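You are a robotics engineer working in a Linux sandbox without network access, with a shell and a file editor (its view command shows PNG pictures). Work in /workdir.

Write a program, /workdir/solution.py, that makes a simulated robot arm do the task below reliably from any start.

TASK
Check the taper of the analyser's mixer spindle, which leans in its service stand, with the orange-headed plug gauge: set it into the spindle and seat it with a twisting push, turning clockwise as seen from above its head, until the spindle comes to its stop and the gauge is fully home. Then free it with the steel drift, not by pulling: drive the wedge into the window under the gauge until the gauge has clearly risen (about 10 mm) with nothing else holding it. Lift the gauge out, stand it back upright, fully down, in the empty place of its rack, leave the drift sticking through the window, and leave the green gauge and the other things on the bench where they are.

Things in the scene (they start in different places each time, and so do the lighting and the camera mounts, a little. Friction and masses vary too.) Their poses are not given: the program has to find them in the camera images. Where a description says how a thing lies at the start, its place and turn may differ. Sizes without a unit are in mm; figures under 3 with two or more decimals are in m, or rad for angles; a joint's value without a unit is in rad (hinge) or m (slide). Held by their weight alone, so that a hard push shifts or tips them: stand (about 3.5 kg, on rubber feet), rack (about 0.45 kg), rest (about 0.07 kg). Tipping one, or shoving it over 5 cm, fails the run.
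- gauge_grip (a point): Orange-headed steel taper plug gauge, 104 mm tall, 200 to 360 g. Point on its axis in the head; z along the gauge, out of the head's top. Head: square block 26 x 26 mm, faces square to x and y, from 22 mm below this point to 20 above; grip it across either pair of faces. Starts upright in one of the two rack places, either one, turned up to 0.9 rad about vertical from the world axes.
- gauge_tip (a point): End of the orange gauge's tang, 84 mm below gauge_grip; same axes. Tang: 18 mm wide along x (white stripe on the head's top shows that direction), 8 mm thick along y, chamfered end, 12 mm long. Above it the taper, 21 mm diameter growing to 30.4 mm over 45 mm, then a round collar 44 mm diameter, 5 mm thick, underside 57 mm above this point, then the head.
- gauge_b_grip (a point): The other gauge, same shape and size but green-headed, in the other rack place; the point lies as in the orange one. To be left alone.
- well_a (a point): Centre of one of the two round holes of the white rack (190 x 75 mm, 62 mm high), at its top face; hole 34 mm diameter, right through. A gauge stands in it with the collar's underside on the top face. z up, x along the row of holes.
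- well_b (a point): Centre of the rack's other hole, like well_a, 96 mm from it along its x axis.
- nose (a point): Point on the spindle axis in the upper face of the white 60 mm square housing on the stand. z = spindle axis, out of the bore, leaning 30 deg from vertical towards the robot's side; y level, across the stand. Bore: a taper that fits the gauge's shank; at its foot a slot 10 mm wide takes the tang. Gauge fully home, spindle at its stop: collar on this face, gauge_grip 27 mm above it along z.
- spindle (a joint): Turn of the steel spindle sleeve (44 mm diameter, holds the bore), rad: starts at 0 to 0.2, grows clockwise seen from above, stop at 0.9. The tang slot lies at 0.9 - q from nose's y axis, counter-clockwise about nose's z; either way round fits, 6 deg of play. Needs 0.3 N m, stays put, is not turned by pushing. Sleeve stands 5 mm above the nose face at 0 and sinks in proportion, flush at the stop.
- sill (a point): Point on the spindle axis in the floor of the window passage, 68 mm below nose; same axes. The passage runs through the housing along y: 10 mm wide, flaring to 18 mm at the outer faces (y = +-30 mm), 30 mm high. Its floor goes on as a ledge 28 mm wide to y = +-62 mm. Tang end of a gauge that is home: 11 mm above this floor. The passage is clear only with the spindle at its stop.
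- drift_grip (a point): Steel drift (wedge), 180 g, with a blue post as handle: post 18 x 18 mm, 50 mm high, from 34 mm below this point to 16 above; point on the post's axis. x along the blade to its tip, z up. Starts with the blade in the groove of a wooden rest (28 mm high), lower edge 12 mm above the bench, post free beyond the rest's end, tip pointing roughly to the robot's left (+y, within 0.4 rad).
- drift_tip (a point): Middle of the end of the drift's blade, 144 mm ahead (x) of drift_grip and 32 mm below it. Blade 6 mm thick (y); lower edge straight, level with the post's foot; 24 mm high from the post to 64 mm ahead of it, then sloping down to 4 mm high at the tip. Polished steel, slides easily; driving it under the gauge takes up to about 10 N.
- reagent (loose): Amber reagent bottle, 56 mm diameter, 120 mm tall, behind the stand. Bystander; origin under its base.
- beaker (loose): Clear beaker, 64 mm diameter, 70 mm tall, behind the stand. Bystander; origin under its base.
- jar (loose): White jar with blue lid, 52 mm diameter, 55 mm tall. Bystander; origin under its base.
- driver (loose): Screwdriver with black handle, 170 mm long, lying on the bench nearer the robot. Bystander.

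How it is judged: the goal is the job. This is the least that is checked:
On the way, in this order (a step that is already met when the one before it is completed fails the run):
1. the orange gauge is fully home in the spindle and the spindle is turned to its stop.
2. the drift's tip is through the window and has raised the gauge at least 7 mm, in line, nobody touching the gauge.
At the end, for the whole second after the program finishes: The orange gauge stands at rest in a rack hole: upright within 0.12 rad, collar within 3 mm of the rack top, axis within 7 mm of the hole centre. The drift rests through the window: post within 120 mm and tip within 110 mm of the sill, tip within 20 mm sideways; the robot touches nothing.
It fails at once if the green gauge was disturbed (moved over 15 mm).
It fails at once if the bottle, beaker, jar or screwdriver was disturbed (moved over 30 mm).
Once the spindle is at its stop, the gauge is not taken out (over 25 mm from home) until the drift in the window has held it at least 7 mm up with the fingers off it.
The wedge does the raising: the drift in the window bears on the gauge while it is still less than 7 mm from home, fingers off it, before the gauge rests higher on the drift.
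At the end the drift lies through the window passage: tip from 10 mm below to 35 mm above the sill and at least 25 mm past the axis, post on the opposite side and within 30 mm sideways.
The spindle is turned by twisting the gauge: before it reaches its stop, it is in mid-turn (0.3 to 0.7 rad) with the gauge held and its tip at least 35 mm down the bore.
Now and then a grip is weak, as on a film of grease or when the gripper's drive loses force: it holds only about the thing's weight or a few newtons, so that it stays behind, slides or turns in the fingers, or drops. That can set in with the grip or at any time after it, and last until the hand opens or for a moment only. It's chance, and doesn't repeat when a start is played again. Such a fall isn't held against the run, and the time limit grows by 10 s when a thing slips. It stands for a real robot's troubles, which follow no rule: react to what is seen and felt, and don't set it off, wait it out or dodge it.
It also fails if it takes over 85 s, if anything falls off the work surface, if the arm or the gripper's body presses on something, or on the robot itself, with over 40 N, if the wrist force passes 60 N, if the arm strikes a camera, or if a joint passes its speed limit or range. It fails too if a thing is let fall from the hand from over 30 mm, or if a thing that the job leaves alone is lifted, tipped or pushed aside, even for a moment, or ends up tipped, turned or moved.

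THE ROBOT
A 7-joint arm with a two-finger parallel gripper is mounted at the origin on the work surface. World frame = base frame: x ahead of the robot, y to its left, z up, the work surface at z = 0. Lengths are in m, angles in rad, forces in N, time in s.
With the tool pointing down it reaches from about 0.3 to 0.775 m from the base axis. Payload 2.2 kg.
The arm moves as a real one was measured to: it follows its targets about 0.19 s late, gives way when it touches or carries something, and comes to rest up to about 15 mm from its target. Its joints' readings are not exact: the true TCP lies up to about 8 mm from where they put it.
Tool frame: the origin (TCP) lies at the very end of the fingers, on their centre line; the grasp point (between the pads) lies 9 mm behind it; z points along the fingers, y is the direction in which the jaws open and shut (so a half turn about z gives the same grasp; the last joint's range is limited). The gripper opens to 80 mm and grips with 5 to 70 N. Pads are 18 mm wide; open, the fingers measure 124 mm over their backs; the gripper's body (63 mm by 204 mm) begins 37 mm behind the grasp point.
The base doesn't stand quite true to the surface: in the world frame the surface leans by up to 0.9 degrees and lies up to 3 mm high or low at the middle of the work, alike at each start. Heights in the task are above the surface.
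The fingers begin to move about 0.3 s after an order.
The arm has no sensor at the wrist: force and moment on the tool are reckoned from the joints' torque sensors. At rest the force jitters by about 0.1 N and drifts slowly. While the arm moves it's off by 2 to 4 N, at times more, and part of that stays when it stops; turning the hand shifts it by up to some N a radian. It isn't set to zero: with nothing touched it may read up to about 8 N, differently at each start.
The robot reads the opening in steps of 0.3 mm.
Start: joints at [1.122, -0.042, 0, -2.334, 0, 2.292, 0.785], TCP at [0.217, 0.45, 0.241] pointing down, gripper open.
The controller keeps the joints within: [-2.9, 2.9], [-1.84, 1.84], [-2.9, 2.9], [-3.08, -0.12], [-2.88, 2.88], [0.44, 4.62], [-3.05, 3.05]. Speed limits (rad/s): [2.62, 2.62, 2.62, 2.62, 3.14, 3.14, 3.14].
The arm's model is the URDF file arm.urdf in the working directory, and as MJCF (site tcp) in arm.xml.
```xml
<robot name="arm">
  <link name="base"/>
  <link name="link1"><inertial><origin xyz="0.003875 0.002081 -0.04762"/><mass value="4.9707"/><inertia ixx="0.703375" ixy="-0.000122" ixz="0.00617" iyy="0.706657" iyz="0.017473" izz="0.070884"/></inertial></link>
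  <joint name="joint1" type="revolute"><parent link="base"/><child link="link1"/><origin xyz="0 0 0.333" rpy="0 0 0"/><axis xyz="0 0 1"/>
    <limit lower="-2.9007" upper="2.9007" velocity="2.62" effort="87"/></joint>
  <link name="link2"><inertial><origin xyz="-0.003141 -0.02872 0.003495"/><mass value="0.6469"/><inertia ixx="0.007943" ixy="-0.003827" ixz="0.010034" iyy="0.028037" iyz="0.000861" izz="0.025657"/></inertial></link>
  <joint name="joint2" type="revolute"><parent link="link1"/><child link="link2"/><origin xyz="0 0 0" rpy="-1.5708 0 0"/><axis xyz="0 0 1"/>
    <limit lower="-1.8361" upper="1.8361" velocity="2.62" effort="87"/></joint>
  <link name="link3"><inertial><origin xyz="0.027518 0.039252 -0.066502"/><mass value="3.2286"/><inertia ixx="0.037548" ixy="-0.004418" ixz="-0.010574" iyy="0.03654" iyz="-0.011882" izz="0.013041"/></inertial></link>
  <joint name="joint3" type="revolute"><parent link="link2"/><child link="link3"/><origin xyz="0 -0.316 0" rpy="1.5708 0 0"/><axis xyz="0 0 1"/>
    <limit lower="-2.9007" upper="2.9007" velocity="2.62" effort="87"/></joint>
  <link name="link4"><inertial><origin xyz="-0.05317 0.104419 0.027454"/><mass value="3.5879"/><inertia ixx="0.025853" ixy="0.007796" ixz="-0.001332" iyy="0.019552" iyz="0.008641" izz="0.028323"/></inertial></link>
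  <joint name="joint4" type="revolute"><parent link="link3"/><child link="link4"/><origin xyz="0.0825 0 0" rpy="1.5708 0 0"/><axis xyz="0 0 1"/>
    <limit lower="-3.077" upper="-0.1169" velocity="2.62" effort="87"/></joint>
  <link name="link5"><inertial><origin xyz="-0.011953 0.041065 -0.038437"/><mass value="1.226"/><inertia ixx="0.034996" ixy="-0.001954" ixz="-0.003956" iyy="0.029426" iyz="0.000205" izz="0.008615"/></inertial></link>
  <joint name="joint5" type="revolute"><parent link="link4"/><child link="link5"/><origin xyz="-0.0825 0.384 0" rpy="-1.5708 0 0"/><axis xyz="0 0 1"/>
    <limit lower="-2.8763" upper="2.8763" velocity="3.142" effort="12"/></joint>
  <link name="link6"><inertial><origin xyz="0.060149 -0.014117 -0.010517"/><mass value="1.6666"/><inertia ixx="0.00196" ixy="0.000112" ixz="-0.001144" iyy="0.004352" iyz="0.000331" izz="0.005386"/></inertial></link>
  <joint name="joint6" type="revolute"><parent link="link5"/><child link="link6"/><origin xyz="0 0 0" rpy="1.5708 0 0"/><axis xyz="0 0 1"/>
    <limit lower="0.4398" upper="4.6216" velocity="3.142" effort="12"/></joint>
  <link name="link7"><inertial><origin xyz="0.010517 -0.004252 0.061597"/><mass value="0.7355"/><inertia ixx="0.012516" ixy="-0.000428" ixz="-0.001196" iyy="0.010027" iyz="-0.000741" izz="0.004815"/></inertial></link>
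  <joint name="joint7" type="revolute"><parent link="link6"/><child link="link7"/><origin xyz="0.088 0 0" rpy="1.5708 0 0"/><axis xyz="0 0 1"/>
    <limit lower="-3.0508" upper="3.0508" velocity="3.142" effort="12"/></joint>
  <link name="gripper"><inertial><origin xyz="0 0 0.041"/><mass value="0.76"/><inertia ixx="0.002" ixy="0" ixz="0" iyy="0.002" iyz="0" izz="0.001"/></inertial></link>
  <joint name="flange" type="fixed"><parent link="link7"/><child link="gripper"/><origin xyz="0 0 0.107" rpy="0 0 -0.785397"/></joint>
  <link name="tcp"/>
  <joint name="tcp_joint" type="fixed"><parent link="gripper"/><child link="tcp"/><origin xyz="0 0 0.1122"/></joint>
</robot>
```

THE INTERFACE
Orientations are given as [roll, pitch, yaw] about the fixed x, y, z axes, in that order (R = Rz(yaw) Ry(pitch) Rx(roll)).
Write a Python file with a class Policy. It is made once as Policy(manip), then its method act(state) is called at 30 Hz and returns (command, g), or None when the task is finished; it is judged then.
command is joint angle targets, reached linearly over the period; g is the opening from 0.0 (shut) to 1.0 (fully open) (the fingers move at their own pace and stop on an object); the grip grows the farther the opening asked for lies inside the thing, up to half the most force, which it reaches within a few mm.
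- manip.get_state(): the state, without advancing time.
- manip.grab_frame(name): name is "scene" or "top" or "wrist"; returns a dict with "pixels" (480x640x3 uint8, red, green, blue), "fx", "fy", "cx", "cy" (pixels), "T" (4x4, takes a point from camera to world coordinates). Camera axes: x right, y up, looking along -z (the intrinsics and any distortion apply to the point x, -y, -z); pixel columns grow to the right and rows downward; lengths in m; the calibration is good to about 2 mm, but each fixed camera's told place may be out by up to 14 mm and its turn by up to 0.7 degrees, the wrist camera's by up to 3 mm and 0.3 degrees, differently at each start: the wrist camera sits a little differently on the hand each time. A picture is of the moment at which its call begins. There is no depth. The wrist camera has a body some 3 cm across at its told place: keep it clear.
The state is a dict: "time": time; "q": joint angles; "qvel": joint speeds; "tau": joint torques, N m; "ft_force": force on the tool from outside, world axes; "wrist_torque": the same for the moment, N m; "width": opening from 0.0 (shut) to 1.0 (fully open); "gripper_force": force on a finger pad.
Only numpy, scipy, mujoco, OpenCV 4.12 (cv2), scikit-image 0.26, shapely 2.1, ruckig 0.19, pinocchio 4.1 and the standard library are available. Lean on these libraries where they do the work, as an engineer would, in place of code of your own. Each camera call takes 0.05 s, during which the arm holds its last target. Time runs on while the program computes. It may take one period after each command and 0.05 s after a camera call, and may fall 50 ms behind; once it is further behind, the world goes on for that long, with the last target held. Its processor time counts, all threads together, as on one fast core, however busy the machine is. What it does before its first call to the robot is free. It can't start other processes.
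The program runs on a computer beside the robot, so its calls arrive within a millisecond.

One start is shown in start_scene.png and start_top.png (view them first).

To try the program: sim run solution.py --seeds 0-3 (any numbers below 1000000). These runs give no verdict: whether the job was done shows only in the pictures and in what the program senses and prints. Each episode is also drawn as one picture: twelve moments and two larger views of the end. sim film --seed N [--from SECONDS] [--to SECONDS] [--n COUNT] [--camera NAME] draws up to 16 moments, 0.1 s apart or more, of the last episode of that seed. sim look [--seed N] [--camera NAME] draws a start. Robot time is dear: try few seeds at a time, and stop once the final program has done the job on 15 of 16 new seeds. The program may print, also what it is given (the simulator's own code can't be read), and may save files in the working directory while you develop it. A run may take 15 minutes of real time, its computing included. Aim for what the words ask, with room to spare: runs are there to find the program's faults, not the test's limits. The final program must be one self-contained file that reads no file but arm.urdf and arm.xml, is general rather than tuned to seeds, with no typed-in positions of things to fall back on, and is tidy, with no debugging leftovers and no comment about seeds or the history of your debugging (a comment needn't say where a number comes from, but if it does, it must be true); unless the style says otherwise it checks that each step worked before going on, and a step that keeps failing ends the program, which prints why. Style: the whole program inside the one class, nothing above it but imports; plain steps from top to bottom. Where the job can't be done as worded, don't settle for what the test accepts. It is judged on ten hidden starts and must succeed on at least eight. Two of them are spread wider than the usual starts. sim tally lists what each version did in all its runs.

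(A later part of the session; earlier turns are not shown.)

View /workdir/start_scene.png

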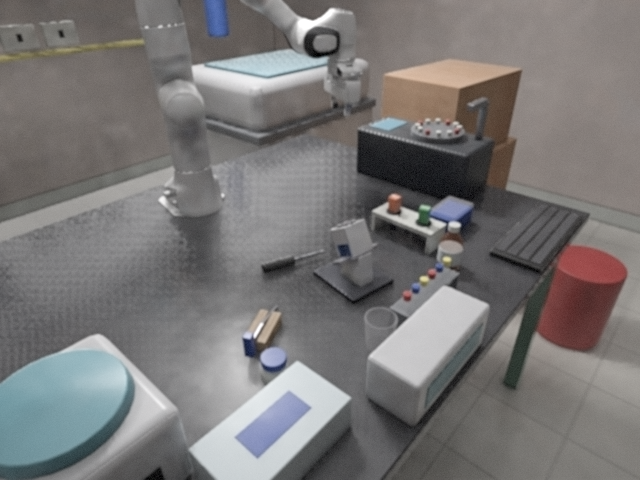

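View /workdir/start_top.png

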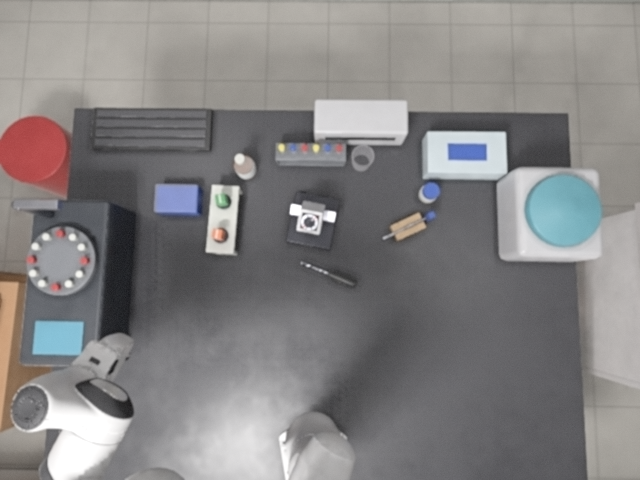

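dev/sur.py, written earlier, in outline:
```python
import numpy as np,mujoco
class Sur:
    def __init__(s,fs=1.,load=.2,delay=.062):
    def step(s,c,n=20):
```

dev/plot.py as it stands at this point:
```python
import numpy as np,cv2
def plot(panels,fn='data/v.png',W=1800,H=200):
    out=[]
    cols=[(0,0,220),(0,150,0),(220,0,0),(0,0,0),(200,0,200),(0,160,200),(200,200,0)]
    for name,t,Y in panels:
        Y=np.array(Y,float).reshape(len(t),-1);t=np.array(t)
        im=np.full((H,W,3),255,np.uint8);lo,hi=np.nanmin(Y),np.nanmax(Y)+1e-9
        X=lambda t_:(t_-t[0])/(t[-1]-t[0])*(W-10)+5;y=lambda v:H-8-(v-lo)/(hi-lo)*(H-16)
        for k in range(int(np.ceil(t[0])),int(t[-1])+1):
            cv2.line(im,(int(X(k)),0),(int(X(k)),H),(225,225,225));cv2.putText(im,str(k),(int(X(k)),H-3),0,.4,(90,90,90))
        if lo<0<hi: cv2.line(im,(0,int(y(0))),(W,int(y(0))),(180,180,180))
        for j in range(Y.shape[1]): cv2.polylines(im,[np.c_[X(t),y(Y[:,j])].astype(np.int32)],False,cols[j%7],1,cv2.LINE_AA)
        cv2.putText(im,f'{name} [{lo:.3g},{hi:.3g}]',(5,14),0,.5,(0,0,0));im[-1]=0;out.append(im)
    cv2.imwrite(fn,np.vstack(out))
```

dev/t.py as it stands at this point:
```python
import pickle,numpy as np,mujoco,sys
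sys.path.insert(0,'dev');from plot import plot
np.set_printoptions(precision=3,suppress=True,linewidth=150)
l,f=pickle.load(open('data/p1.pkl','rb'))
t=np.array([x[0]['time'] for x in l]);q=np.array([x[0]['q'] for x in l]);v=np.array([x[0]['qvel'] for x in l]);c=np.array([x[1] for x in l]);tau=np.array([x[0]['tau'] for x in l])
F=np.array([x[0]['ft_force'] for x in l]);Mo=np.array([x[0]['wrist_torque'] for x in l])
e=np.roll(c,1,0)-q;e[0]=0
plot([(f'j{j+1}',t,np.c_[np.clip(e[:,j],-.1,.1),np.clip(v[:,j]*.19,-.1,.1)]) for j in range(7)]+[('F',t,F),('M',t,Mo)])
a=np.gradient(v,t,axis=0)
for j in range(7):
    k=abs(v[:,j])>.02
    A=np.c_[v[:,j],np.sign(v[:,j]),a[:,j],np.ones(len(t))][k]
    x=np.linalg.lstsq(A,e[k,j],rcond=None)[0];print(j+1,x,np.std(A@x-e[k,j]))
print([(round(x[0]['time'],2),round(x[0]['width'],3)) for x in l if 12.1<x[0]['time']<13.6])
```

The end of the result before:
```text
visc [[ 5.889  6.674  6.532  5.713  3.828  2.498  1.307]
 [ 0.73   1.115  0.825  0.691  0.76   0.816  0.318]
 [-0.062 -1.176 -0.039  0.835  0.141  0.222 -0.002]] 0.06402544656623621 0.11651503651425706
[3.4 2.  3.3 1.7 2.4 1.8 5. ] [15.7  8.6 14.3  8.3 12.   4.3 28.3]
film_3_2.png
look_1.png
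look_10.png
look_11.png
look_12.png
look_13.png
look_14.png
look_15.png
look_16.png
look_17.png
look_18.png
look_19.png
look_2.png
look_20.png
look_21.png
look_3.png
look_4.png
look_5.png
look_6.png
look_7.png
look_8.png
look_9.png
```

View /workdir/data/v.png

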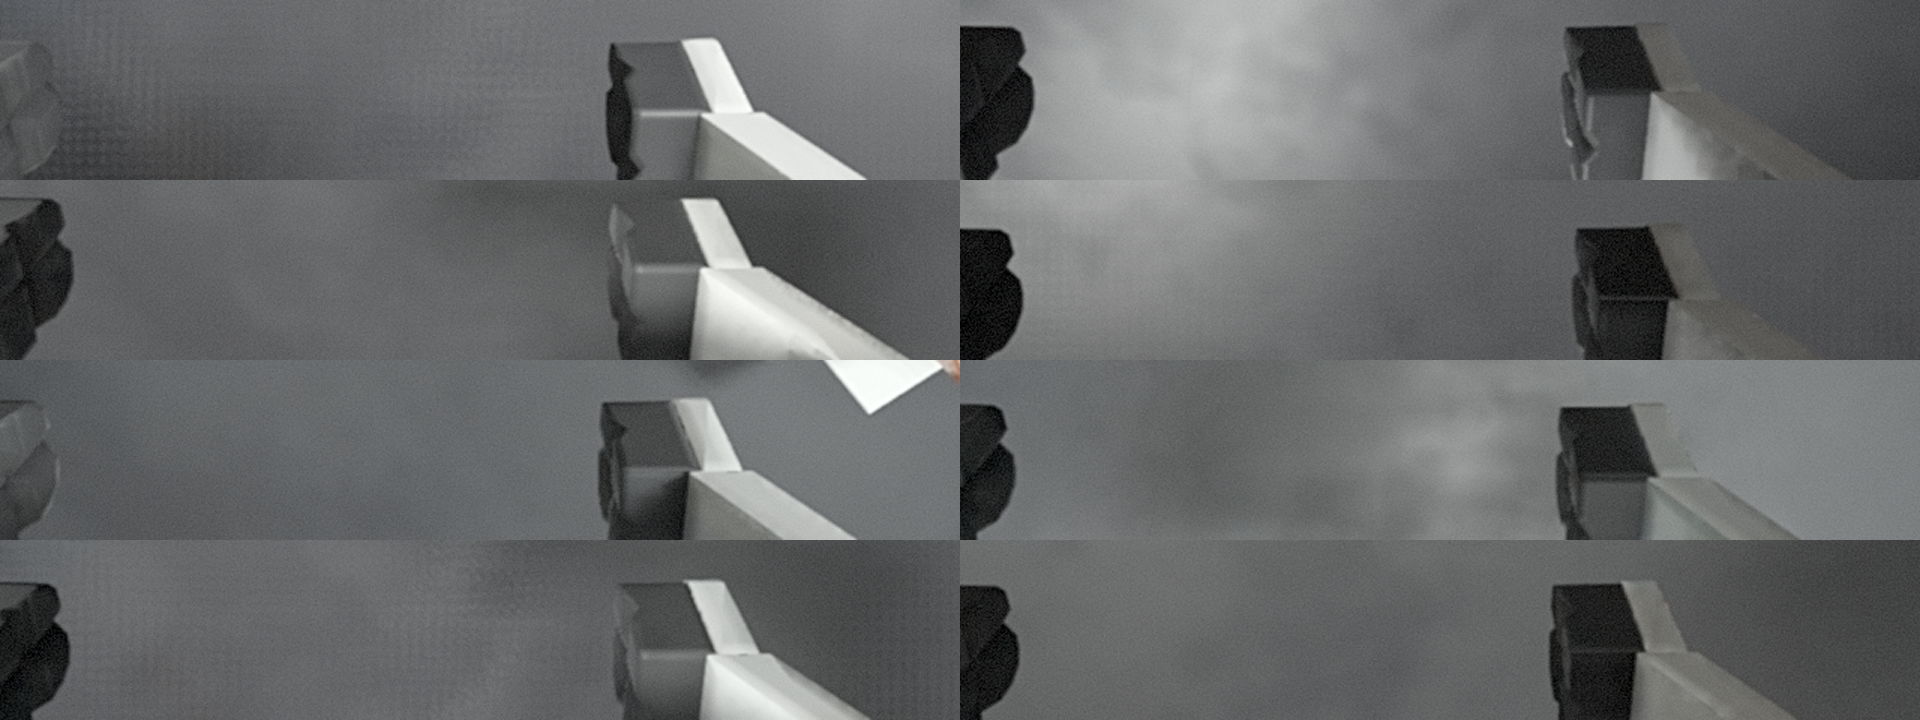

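```bash
cd /workdir; cat > dev/tune.py <<'E'
import numpy as np,mujoco,sys,itertools
sys.path.insert(0,'dev');from sur import Sur;from plot import plot
from scipy.spatial.transform import Rotation as Ro,Slerp
from multiprocessing import Pool
def trial(P,fs=1.,load=.2,delay=.062,show=False):
    kp,ki,lam,v0,fc,kd=P
    S=Sur(fs,load,delay);M=mujoco.MjModel.from_xml_path('arm.xml');D=mujoco.MjData(M)
    def fk(q):
        D.qpos[:]=q;mujoco.mj_kinematics(M,D);mujoco.mj_comPos(M,D)
        J=np.zeros((6,7));mujoco.mj_jacSite(M,D,J[:3],J[3:],0)
        return D.site_xpos[0].copy(),D.site_xmat[0].reshape(3,3).copy(),J
    def ik(p,R,q):
        q=q.copy()
        for i in range(2):
            a,B,J=fk(q);e=np.r_[p-a,Ro.from_matrix(R@B.T).as_rotvec()]
            q+=J.T@np.linalg.solve(J@J.T+1e-5*np.eye(6),e)
        return q
    down=lambda y:Ro.from_euler('xyz',[np.pi,0,y]).as_matrix()
    N=Ro.from_euler('xyz',[0,-np.pi/6,-.12]).as_matrix();n=np.array([.586,.027,.14]);Rd=N@down(1.57)@Ro.from_euler('y',.5).as_matrix()
    W=[([.55,.2,.2],down(1.2),1.5),([.56,.21,.13],down(1.5),.8),([.56,.21,.08],down(1.5),.7),([.56,.21,.2],down(1.5),.9),(n+N[:,2]*.12,N@down(.8),1.3),(n+N[:,2]*.12+[.003,-.002,0],N@down(.8),.3),(n+N[:,2]*.04,N@down(.8),1.5),([.45,-.28,.15],down(1.5),1.6),(n-N[:,1]*.2,Rd,1.4),(n-N[:,1]*.08,Rd,2.)]
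    qr=S.c.copy();H=[qr.copy()]*4;v=np.zeros(7);I=np.zeros(7);log=[];end=[]
    f=np.array([.73,1.1,.8,.7,.76,.8,.31]);Mq=np.zeros((7,7));Jf=np.zeros((6,7))
    for p,R,T in W:
        p0,R0,_=fk(qr);sl=Slerp([0,1],Ro.from_matrix([R0,R]));k=int(T*30)
        for i in range(1,k+25):
            u=min(i/k,1);u=u**3*(10-15*u+6*u*u)
            qn=ik(p0+u*(np.array(p)-p0),sl(u).as_matrix(),qr);vn=(qn-qr)*30;a=(vn-v)*30;v=vn;qr=qn;H.append(qr)
            st=S.get_state();qd=H[-4]*.9+H[-3]*.1;e=qd-st['q'];ev=(H[-3]-H[-5])*15-st['qvel']
            pa,Ra,_=fk(st['q']);pd,Rd_,_=fk(qd);log.append(np.r_[(pd-pa)*1e3,Ro.from_matrix(Rd_@Ra.T).as_rotvec()*57.3])
            fk(qr);mujoco.mj_jacBody(M,D,Jf[:3],Jf[3:],8);mujoco.mj_makeM(M,D);Ma=np.zeros(7);mujoco.mj_mulM(M,D,Ma,a)
            K=np.diag([40,30,50,25,35,25,10.])+Jf.T*np.repeat([400,15],3)@Jf;B=np.diag([5.5,6.5,6.2,5.7,3.8,2.5,1.25])+Jf.T*np.repeat([37,2],3)@Jf
            I+=ki*K@e/30
            tau=B@(v+a/60+kd*ev)+Ma+fc*f*np.clip((v+lam*(e+.08*ev))/v0,-1,1)+I+Jf[2]*2
            S.step(qr+kp*e+np.linalg.solve(K,tau))
        L=np.array(log[-18:]);end.append([np.linalg.norm(L[0,:3]),np.linalg.norm(L[6:,:3],axis=1).max(),np.linalg.norm(L[6:,3:],axis=1).max()])
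    log=np.array(log)
    if show: plot([('p',np.arange(len(log))/30,log[:,:3]),('r',np.arange(len(log))/30,log[:,3:])],H=300)
    return np.r_[np.mean(end,0),np.max(end,0)[1],np.sqrt((log[:,:3]**2).sum(1).mean())]
def ev(P): return np.mean([trial(P),trial(P,.8,.4,.075),trial(P,1.25,.05,.055)],0)
if __name__=='__main__':
    Ps=list(itertools.product([0,.5],[1,2.5],[4,10],[.02],[.6,.9],[0,.4]))
    with Pool(4) as p: R=p.map(ev,Ps)
    for P,r in sorted(zip(Ps,R),key=lambda x:x[1][1]):print(P,r.round(2))
E
time OMP_NUM_THREADS=1 python3 dev/tune.py
```

```text
(0.5, 2.5, 10, 0.02, 0.9, 0.4) [1.19 0.7  0.09 1.35 1.45]
(0.5, 2.5, 10, 0.02, 0.9, 0) [1.5  0.75 0.1  1.48 1.76]
(0.5, 1, 10, 0.02, 0.9, 0) [1.24 0.76 0.11 1.32 1.62]
(0.5, 1, 10, 0.02, 0.9, 0.4) [1.04 0.77 0.11 1.29 1.42]
(0.5, 2.5, 10, 0.02, 0.6, 0) [1.63 0.85 0.12 1.98 2.03]
(0.5, 2.5, 10, 0.02, 0.6, 0.4) [1.4  0.85 0.12 1.92 1.73]
(0.5, 2.5, 4, 0.02, 0.9, 0) [1.52 0.95 0.13 1.64 1.83]
(0.5, 1, 4, 0.02, 0.9, 0) [1.3  0.99 0.14 1.46 1.72]
(0, 1, 10, 0.02, 0.9, 0.4) [1.22 1.   0.15 1.8  1.75]
(0, 2.5, 10, 0.02, 0.9, 0.4) [1.44 1.02 0.12 1.91 1.75]
(0.5, 2.5, 4, 0.02, 0.6, 0) [1.61 1.02 0.15 2.09 2.07]
(0, 1, 10, 0.02, 0.9, 0) [1.39 1.03 0.16 1.94 1.95]
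(0.5, 2.5, 4, 0.02, 0.6, 0.4) [1.41 1.04 0.14 2.1  1.78]
(0.5, 2.5, 4, 0.02, 0.9, 0.4) [1.33 1.04 0.12 1.55 1.58]
(0, 2.5, 10, 0.02, 0.9, 0) [1.67 1.07 0.12 2.   2.06]
(0.5, 1, 4, 0.02, 0.9, 0.4) [1.2  1.08 0.14 1.68 1.54]
(0.5, 1, 10, 0.02, 0.6, 0) [1.6  1.09 0.18 2.19 2.  ]
(0, 2.5, 10, 0.02, 0.6, 0) [1.75 1.14 0.15 2.57 2.45]
(0.5, 1, 10, 0.02, 0.6, 0.4) [1.47 1.15 0.19 2.13 1.83]
(0, 2.5, 10, 0.02, 0.6, 0.4) [1.67 1.21 0.15 2.43 2.13]
(0, 1, 4, 0.02, 0.9, 0.4) [1.38 1.25 0.19 2.12 1.85]
(0.5, 1, 4, 0.02, 0.6, 0) [1.62 1.25 0.2  2.14 2.07]
(0.5, 1, 4, 0.02, 0.6, 0.4) [1.52 1.29 0.2  2.14 1.9 ]
(0, 1, 4, 0.02, 0.9, 0) [1.51 1.31 0.19 2.45 2.06]
(0, 2.5, 4, 0.02, 0.9, 0.4) [1.65 1.34 0.16 2.36 1.88]
(0, 2.5, 4, 0.02, 0.6, 0.4) [1.78 1.39 0.18 2.37 2.18]
(0, 2.5, 4, 0.02, 0.6, 0) [1.9  1.44 0.19 2.52 2.55]
(0, 1, 10, 0.02, 0.6, 0) [1.84 1.44 0.24 2.71 2.49]
(0, 2.5, 4, 0.02, 0.9, 0) [1.87 1.46 0.17 2.24 2.27]
(0, 1, 10, 0.02, 0.6, 0.4) [1.8  1.53 0.24 2.8  2.33]
(0, 1, 4, 0.02, 0.6, 0) [1.92 1.58 0.25 2.67 2.54]
(0, 1, 4, 0.02, 0.6, 0.4) [1.88 1.67 0.26 2.7  2.4 ]

real	0m15.443s
user	0m58.520s
sys	0m0.120s
```

```bash
cd /workdir; cat > dev/t.py <<'E'
import sys;sys.path.insert(0,'dev')
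from tune import *
Ps=list(itertools.product([.5,1,1.5],[1.5,3],[10,20],[.02],[.8,1],[.4,.9]))
with Pool(4) as p: R=p.map(ev,Ps)
for P,r in sorted(zip(Ps,R),key=lambda x:x[1][1])[::2]:print(P,r.round(2))
trial((.8,2,14,.02,.85,.6),show=True)
E
OMP_NUM_THREADS=1 python3 dev/t.py
```

View /workdir/data/v.png

```text
(1, 3, 20, 0.02, 0.8, 0.9) [0.78 0.54 0.07 1.31 1.17]
(1, 3, 10, 0.02, 1, 0.4) [0.92 0.6  0.08 1.2  1.36]
(1, 3, 10, 0.02, 0.8, 0.4) [1.02 0.61 0.09 1.3  1.43]
(1, 1.5, 10, 0.02, 1, 0.4) [0.87 0.62 0.09 1.05 1.29]
(1, 3, 20, 0.02, 1, 0.4) [0.94 0.63 0.11 1.06 1.38]
(0.5, 3, 20, 0.02, 1, 0.4) [1.23 0.66 0.1  1.18 1.46]
(1, 1.5, 10, 0.02, 0.8, 0.4) [1.   0.68 0.1  1.3  1.36]
(1, 1.5, 20, 0.02, 1, 0.4) [0.89 0.69 0.13 1.01 1.33]
(0.5, 1.5, 10, 0.02, 1, 0.4) [1.   0.7  0.1  1.26 1.4 ]
(0.5, 1.5, 20, 0.02, 0.8, 0.4) [1.15 0.73 0.1  1.55 1.48]
(0.5, 1.5, 20, 0.02, 0.8, 0.9) [0.93 0.76 0.11 1.48 1.32]
(0.5, 1.5, 10, 0.02, 0.8, 0.4) [1.17 0.8  0.11 1.48 1.49]
(0.5, 1.5, 10, 0.02, 0.8, 0.9) [0.99 0.85 0.11 1.49 1.35]
(0.5, 3, 10, 0.02, 1, 0.9) [0.98 0.99 0.17 1.58 1.32]
(1.5, 1.5, 10, 0.02, 0.8, 0.4) [1.13 1.08 0.12 3.04 1.66]
(0.5, 3, 20, 0.02, 1, 0.9) [1.17 1.2  0.23 2.01 1.49]
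(1.5, 3, 20, 0.02, 0.8, 0.9) [0.84 1.29 0.26 3.25 1.65]
(1.5, 1.5, 10, 0.02, 1, 0.4) [1.26 1.33 0.15 2.98 1.77]
(1.5, 3, 10, 0.02, 0.8, 0.4) [1.19 1.51 0.14 4.1  2.2 ]
(1.5, 3, 20, 0.02, 0.8, 0.4) [1.5  1.64 0.15 4.51 2.35]
(1.5, 1.5, 20, 0.02, 1, 0.4) [2.34 2.81 0.22 4.18 2.81]
(1.5, 1.5, 20, 0.02, 0.8, 0.9) [ 2.84  3.15  1.17 10.72  3.9 ]
(1.5, 3, 10, 0.02, 1, 0.9) [12.94 19.33  6.17 90.56 22.76]
(1.5, 1.5, 10, 0.02, 1, 0.9) [ 19.53  37.85  11.73 155.2   42.93]
```

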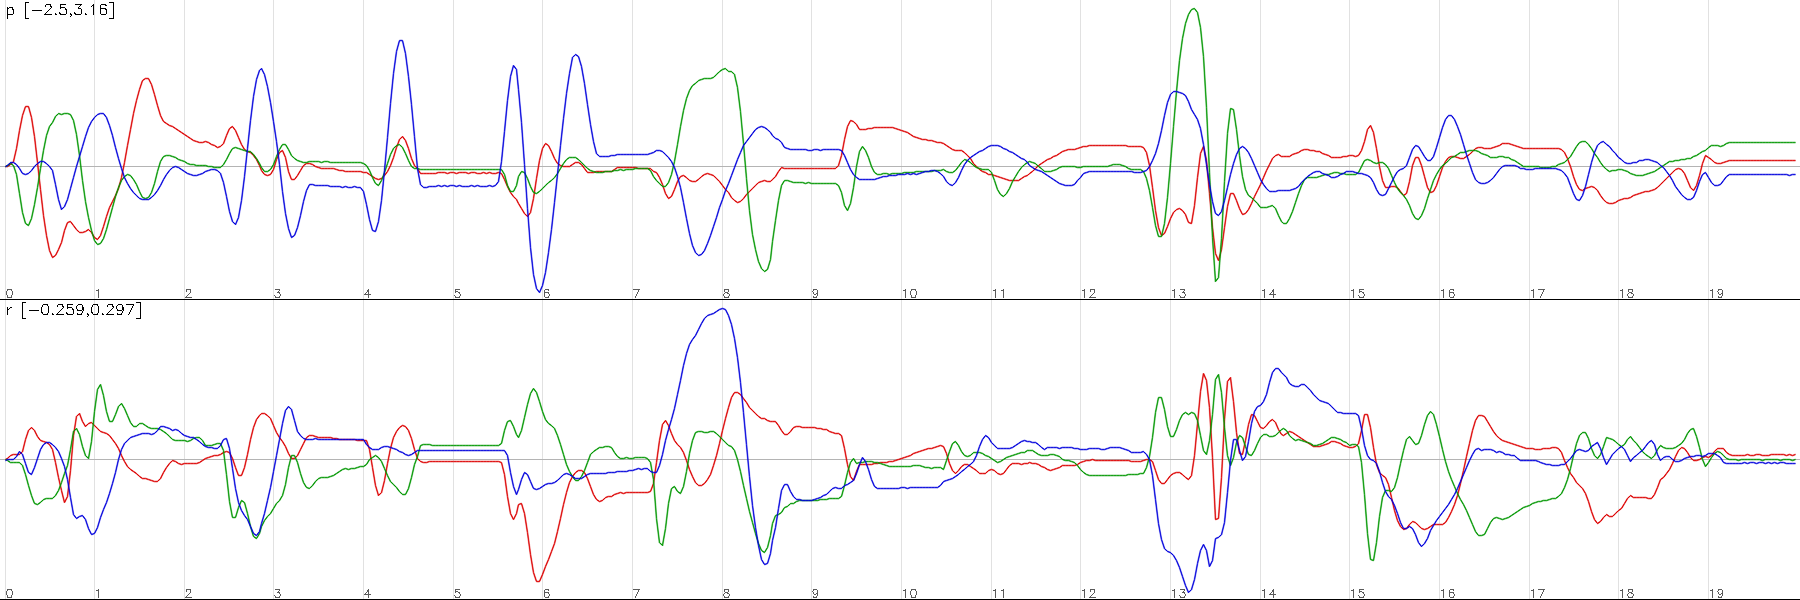

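```bash
cd /workdir; cat > dev/t.py <<'E'
import cv2,numpy as np,pickle
for i in range(2,14):
    im=cv2.imread(f'pics/look_{i}.png')[...,::-1].copy();b=cv2.GaussianBlur(im,(0,0),.8);h=cv2.cvtColor(b,cv2.COLOR_RGB2HSV).astype(int)
    out=[]
    for nm,m in(('warm',((h[...,0]<25)|(h[...,0]>170))&(h[...,1]>60)),('blue',(abs(h[...,0]-113)<12)&(h[...,1]>80)),('green',(abs(h[...,0]-62)<20)&(h[...,1]>60))):
        n,L,st,c=cv2.connectedComponentsWithStats(m.astype(np.uint8))
        for k in range(1,n):
            if 140<c[k,0]<480 and 150<c[k,1]<340 and st[k,4]>14:
                x=h[L==k];x[:,0]=(x[:,0]+20)%180-20;out.append(f'{nm}{c[k].astype(int)} a{st[k,4]} {np.median(x,0).astype(int)}')
    print(i,' | '.join(out))
l,f=pickle.load(open('data/p1.pkl','rb'))
ims=[cv2.resize(f[k]['pixels'][y:y+200,x:x+200,::-1],None,fx=3,fy=3,interpolation=cv2.INTER_NEAREST) for k,x,y in((4,150,190),(6,170,155),(10,150,220))]
cv2.imwrite('data/v.png',np.hstack(ims))
E
python3 dev/t.py
```

View /workdir/data/v.png

```text
2 warm[293 159] a33 [ -1  78 182] | warm[326 159] a36 [ -1  80 184] | warm[384 252] a154 [ 17  65 184] | warm[390 261] a163 [ 17  66 179] | warm[226 285] a162 [ 10  86 173] | blue[450 159] a548 [111 138 208] | blue[315 159] a19 [112  91 184] | blue[282 160] a21 [112  89 186] | blue[422 195] a245 [112 117 188] | blue[173 216] a1294 [113  96 216] | blue[407 242] a65 [113  96 144] | green[232 250] a41 [ 66  71 127]
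3 warm[272 156] a25 [ 23  67 210] | warm[294 156] a34 [ -1  76 159] | warm[305 157] a29 [ 22  69 201] | warm[328 157] a29 [ -1  78 158] | warm[231 235] a102 [  8  80 188] | warm[382 287] a118 [ 15  65 212] | warm[381 297] a210 [ 15  69 202] | blue[450 162] a516 [113 128 180] | blue[413 192] a226 [113 122 177] | blue[183 212] a277 [115 103  99] | blue[406 296] a63 [114  97 151] | green[220 267] a28 [ 67  68 106]
4 warm[282 150] a15 [ 21  67 217] | warm[305 150] a29 [ -2  75 177] | warm[316 150] a23 [ 21  68 211] | warm[339 150] a30 [ -2  77 169] | warm[224 241] a119 [  9  83 187] | warm[386 249] a121 [ 16  65 212] | warm[388 259] a236 [ 15  69 189] | blue[464 155] a540 [112 134 173] | blue[445 194] a252 [112 115 168] | blue[194 207] a243 [113 105  82] | blue[409 250] a51 [113  97 142] | green[237 210] a33 [ 66  69 120]
5 warm[279 160] a28 [ 22  68 204] | warm[301 160] a45 [ -1  81 169] | warm[312 160] a31 [ 22  68 210] | warm[334 161] a40 [ -1  79 176] | warm[407 253] a200 [ 15  67 211] | warm[413 263] a144 [ 14  67 220] | warm[222 283] a145 [  8  84 166] | blue[323 161] a16 [113  88 175] | blue[458 165] a534 [112 132 200] | blue[191 217] a310 [112 102  92] | blue[422 208] a208 [112 109 206] | blue[431 247] a51 [113  93 178] | green[234 251] a45 [ 65  70 106]
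6 warm[292 154] a41 [ -1  81 161] | warm[270 155] a24 [ 23  68 206] | warm[304 154] a30 [ 23  68 200] | warm[326 154] a32 [ -1  78 168] | warm[385 219] a39 [ 17  62 207] | warm[387 229] a138 [ 16  65 200] | warm[174 263] a89 [  7  82 175] | blue[450 156] a579 [112 144 189] | blue[281 154] a23 [113  93 166] | blue[315 154] a22 [113  91 172] | blue[433 192] a257 [112 125 185] | blue[170 210] a1256 [113  95 222] | blue[411 224] a96 [113 104 140] | green[162 296] a31 [ 68  71 120]
7 warm[293 158] a32 [ -1  75 169] | warm[304 158] a18 [ 24  67 210] | warm[327 158] a27 [ -1  75 174] | warm[185 253] a141 [  9  78 181] | warm[354 290] a46 [ 14  62 211] | warm[356 300] a108 [ 14  64 201] | blue[453 162] a536 [112 122 202] | blue[179 216] a320 [114  96 107] | blue[424 213] a198 [113 106 204] | blue[381 297] a22 [114  87 183] | green[190 287] a24 [ 66  65 150]
8 warm[304 156] a22 [ -1  67 198] | warm[338 156] a35 [ -1  76 180] | warm[413 288] a502 [ 14  73 180] | warm[201 313] a136 [  8  79 187] | blue[464 162] a584 [113 139 206] | blue[180 208] a1259 [114  97 210] | blue[414 210] a237 [113 120 196] | blue[436 298] a92 [114 104 142] | green[196 277] a38 [ 67  68 154]
9 warm[293 155] a27 [ -1  71 183] | warm[327 156] a22 [ -1  71 189] | warm[226 232] a157 [ 11  84 203] | warm[383 259] a161 [ 15  63 225] | warm[388 270] a117 [ 14  67 231] | blue[451 163] a523 [112 129 200] | blue[169 206] a1090 [114  84 189] | blue[439 206] a213 [113 115 198] | blue[410 253] a36 [113  92 180] | green[223 267] a49 [ 65  69 178]
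10 warm[292 159] a38 [  0  78 153] | warm[303 159] a43 [ 21  71 183] | warm[326 159] a32 [  0  76 155] | warm[270 160] a28 [ 21  70 200] | warm[418 223] a200 [ 14  69 188] | warm[414 234] a273 [ 14  73 187] | warm[193 240] a148 [  9  82 204] | blue[449 158] a509 [112 130 175] | blue[425 190] a207 [113 116 170] | blue[191 213] a157 [114 108  94] | blue[166 228] a78 [114  87 138] | blue[438 236] a66 [113  97 144] | green[205 269] a20 [ 64  65 131]
11 warm[226 257] a133 [  8  79 190] | warm[423 275] a468 [ 14  71 165] | blue[452 156] a559 [112 140 197] | blue[423 188] a228 [112 120 191] | blue[171 199] a1229 [113  94 210] | blue[449 279] a56 [113  94 136]
12 warm[300 159] a33 [ -1  77 169] | warm[333 159] a27 [ -1  73 172] | warm[382 262] a241 [ 15  69 219] | warm[382 274] a205 [ 15  68 233] | warm[174 308] a171 [  9  89 139] | blue[457 160] a563 [112 139 218] | blue[288 159] a23 [113  87 185] | blue[322 159] a19 [113  90 187] | blue[417 207] a233 [112 120 217] | blue[181 215] a1251 [113  94 201] | blue[408 268] a55 [113  99 185] | green[172 273] a66 [ 65  73 121]
13 warm[293 156] a31 [ -1  76 152] | warm[327 156] a29 [ -1  79 158] | warm[421 291] a190 [ 14  66 173] | warm[166 300] a176 [  9  87 181] | blue[281 156] a21 [113  91 159] | blue[316 157] a21 [113  93 163] | blue[451 160] a528 [113 118 215] | blue[169 209] a1235 [113  91 184] | blue[421 211] a194 [113 106 207] | blue[448 294] a15 [114  83 165] | green[182 267] a71 [ 67  70 148]
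```

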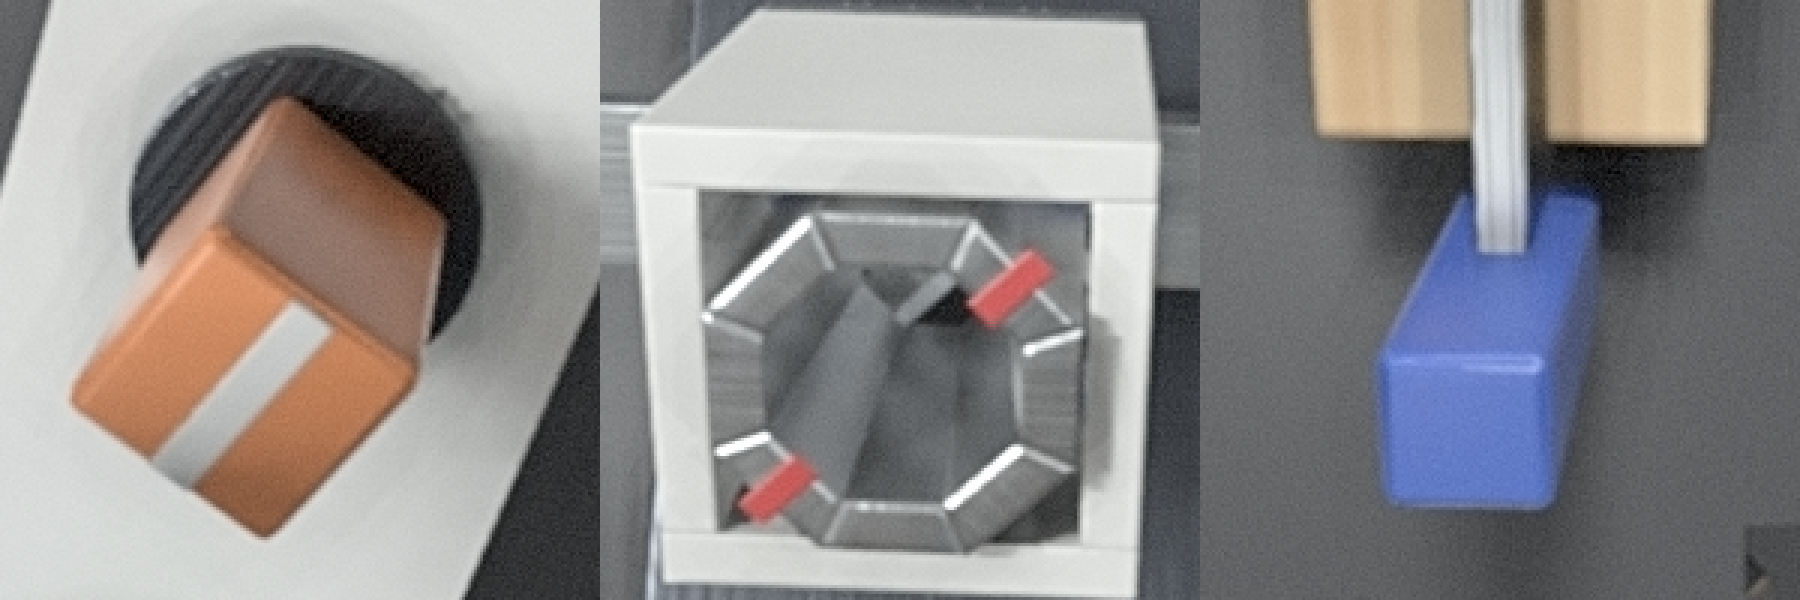

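```bash
cd /workdir; cat > dev/vis.py <<'E'
import cv2, numpy as np
from scipy.spatial.transform import Rotation
class V:
    def __init__(self):
        box, disc = self.box, self.disc
        self.gauge_model = [(box(-12, 12, -2.5, 2.5, 20, 20), "orange", -1, False),
                            (box(-13, 13, -13, 13, -22, 20, 1.2), "orange", 1, True),
                            (disc(22, -27, -22), "grey", 0, True)]
        self.stand_model = [(box(-30, 30, -30, 30, 0, 0), "grey", 1, False),
                            (box(-23, 23, -23, 23, 0, 0), "grey", -1, False),
                            (box(-30, 30, -30, 30, -68, 0), None, 0, True),
                            (box(-14, 14, -62, 62, -68, -68), "grey", 0, False)]
        blade = np.array([(x, y, z) for y in (-3, 3) for x, z in ((9, -34), (9, -10), (64, -10), (144, -30), (144, -34))]) / 1000
        self.drift_model = [(box(-9, 9, -9, 9, -34, 16, 1.2), "blue", 1, True), (blade, "grey", 0, False)]
        self.rack_model = [(box(-95, 95, -37.5, 37.5, 0, 0), "grey", 1, False)]
    @staticmethod
    def box(x0, x1, y0, y1, z0, z1, radius=0.0):
        corners = np.array([(x, y, z) for x in (x0 + radius, x1 - radius) for y in (y0 + radius, y1 - radius) for z in (z0 + radius, z1 - radius)])
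        ball = np.array([np.array(d) - 1.0 for d in np.ndindex(3, 3, 3) if d != (1, 1, 1)])
        ball *= radius / np.linalg.norm(ball, axis=1, keepdims=True)
        return np.unique((corners[:, None] + ball).reshape(-1, 3), axis=0) / 1000
    @staticmethod
    def disc(radius, *heights):
        turn = np.linspace(0, 2 * np.pi, 48, endpoint=False)
        return np.array([(radius * np.cos(a), radius * np.sin(a), z) for a in turn for z in heights]) / 1000
    @staticmethod
    def pose(xyz=(0, 0, 0), rpy=(0, 0, 0)):
        T = np.eye(4)
        T[:3, :3], T[:3, 3] = Rotation.from_euler("xyz", rpy).as_matrix(), xyz
        return T
    @staticmethod
    def project(frame, T, points):
        C = np.linalg.solve(frame["T"], T)
        p = points @ C[:3, :3].T + C[:3, 3]
        depth = np.maximum(-p[:, 2], 0.01)
        return np.c_[frame["cx"] + frame["fx"] * p[:, 0] / depth, frame["cy"] - frame["fy"] * p[:, 1] / depth]
    @staticmethod
    def channel(frame, name):
        if name not in frame:
            r, g, b = cv2.split(cv2.GaussianBlur(frame["pixels"].astype(np.float32), (0, 0), 1.0))
            total = r + g + b
            frame["grey"] = total / 300
            frame["orange"] = 6 * (r - b) / (total + 60)
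            frame["blue"] = -frame["orange"]
        return frame[name]
    def outline(self, frame, model, T):
        hidden = np.zeros(frame["pixels"].shape[:2], np.uint8)
        found = []
        for corners, colour, sign, solid in model:
            pixels = self.project(frame, T, corners)
            hull = cv2.convexHull(pixels.astype(np.float32), returnPoints=False)[:, 0]
            hull = np.r_[hull, hull[0]]
            sides = np.diff(pixels[hull], axis=0)
            lengths = np.linalg.norm(sides, axis=1) + 1e-9
            along = np.r_[0, np.cumsum(lengths)]
            marks = np.linspace(0, along[-1], 64, endpoint=False) + along[-1] / 128
            side = np.searchsorted(along, marks) - 1
            points = np.stack([np.interp(marks, along, corners[hull, k]) for k in range(3)], axis=1)
            normals = sides[side, ::-1] * [1, -1] / lengths[side, None]
            u, v = self.project(frame, T, points).T.astype(int)
            seen = (u > 3) & (u < hidden.shape[1] - 4) & (v > 3) & (v < hidden.shape[0] - 4)
            seen[seen] = hidden[v[seen], u[seen]] == 0
            if colour and seen.any():
                found.append((points[seen], normals[seen], colour, sign))
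            if solid:
                cv2.fillConvexPoly(hidden, pixels[hull].astype(np.int32), 1)
        return found
    def fit(self, frame, model, guess, spread, axes=np.eye(3), reaches=(16, 12, 8, 5, 3, 3)):
        def moved(x):
            T = guess.copy()
            T[:3, :3] = Rotation.from_rotvec(axes @ x[3:]).as_matrix() @ guess[:3, :3]
            T[:3, 3] += axes @ x[:3]
            return T
        x = np.zeros(6)
        for reach in reaches:
            parts = self.outline(frame, model, moved(x))
            if not parts:
                return guess, 0.0
            steps = np.arange(-reach - 2, reach + 3)
            rows = []
            for points, normals, colour, sign in parts:
                start = self.project(frame, moved(x), points)
                grid = (start[:, None] + steps[:, None] * normals[:, None]).astype(np.float32)
                profile = cv2.remap(self.channel(frame, colour), grid, None, cv2.INTER_LINEAR, borderMode=cv2.BORDER_REPLICATE)
                fall = profile[:, :-2] - profile[:, 2:]
                fall = fall * sign if sign else np.abs(fall)
                left, mid, right = fall[:, :-2], fall[:, 1:-1], fall[:, 2:]
                peaks = np.where((mid >= left) & (mid > right), mid, 0)
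                best = np.arange(len(points)), np.argmax(peaks / (1 + (steps[2:-2] / reach) ** 2), axis=1)
                bend = np.minimum(left[best] - 2 * mid[best] + right[best], -1e-6)
                offset = steps[2:-2][best[1]] + np.clip(0.5 * (left[best] - right[best]) / bend, -0.5, 0.5)
                weight = np.clip(peaks[best] / 0.08 - 0.6, 0, 1)
                rows.append(np.c_[points, normals, start + offset[:, None] * normals, weight, np.full(len(points), abs(sign))])
            points, normals, edges, weight, signed = np.split(np.vstack(rows), [3, 5, 7, 8], axis=1)
            def gaps(x):
                return ((self.project(frame, moved(x), points) - edges) * normals).sum(axis=1)
            gap = gaps(x)
            J = np.stack([(gaps(x + d) - gap) / 1e-5 for d in np.eye(6) * 1e-5], axis=1)
            prior = np.diag(1 / np.square(spread))
            step = np.zeros(6)
            for _ in range(4):
                w = weight[:, 0] / (1 + ((gap + J @ step) / (0.3 * reach)) ** 2) / 2.0 ** 2
                step = -np.linalg.solve(J.T * w @ J + prior, J.T * w @ gap + prior @ x)
            x = x + step
        on_edge = (np.abs(gap + J @ step) < 2) * weight[:, 0]
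        self.dbg = (edges, on_edge, gap + J @ step)
        return moved(x), float(on_edge @ signed[:, 0] / (64 * sum(sign != 0 for _, _, sign, _ in model)))
def draw(v,frame,model,T,im=None,scale=2):
    if im is None: im=cv2.resize(frame['pixels'][...,::-1],None,fx=scale,fy=scale,interpolation=cv2.INTER_CUBIC)
    for p,n,c,s in v.outline(frame,model,T):
        for u in (v.project(frame,T,p)+.5)*scale-.5: cv2.circle(im,tuple((u*16).astype(int)),16,(0,255,0),-1,cv2.LINE_AA,4)
    return im
E
cat > dev/t.py <<'E'
import sys,pickle,time;sys.path.insert(0,'dev')
from vis import *
np.set_printoptions(precision=2,suppress=True)
l,f=pickle.load(open('data/p1.pkl','rb'));v=V();ims=[]
def ray(f,u,v): return f['T'][:3,3],f['T'][:3,:3]@np.array([(u-f['cx'])/f['fx'],-(v-f['cy'])/f['fy'],-1])
def go(k,model,uv,z,rpy):
    o,r=ray(f[k],*uv);T=v.pose(o+r*(z-o[2])/r[2],rpy);t=time.time()
    for i in range(2):T,s=v.fit(f[k],model,T,[.02,.02,.01,.015,.015,.3])
    e,on,g=v.dbg
    print(k,T[:3,3]*1e3,Rotation.from_matrix(T[:3,:3]).as_euler('xyz',degrees=True),round(s,2),g[on>.5].std().round(2),round(time.time()-t,3))
    im=draw(v,f[k],model,T);c=np.clip(np.array(uv)*2-[300,300],0,[680,360]);ims.append(im[c[1]:c[1]+600,c[0]:c[0]+600])
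go(3,v.gauge_model,(270,217),.089,(0,0,-.7));go(4,v.gauge_model,(243,290),.089,(0,0,-.7))
for k,uv in((5,(286,232)),(6,(268,280)),(7,(249,276))):go(k,v.stand_model,uv,.14,(0,-np.pi/6,-.12))
for k,uv in((9,(263,250)),(10,(244,340)),(11,(238,425))):go(k,v.drift_model,uv,.046,(0,0,1.45))
ims.append(ims[0]*0)
cv2.imwrite('data/v.png',np.vstack([np.hstack(ims[i:i+3]) for i in range(0,9,3)]))
E
python3 dev/t.py
```

View /workdir/data/v.png

```text
3 [576.46 205.8   85.75] [ -0.69  -0.76 -40.87] 0.72 0.71 0.048
4 [575.75 207.03  86.85] [ -0.56  -0.77 -40.32] 0.75 0.93 0.027
5 [574.36  23.3  142.42] [ -1.35 -30.6   -8.51] 0.99 0.56 0.029
6 [573.79  23.86 141.06] [ -1.44 -30.46  -8.4 ] 0.93 0.52 0.027
7 [575.89  21.17 142.92] [ -1.19 -30.77  -8.39] 0.85 0.61 0.028
9 [ 414.19 -298.71   45.61] [ 1.75 -0.14 80.43] 0.81 0.85 0.022
10 [ 414.92 -297.71   47.04] [-0.39  0.87 81.65] 0.88 0.98 0.022
11 [ 411.52 -296.89   40.53] [-0.6   2.63 81.53] 0.8 0.86 0.022
```

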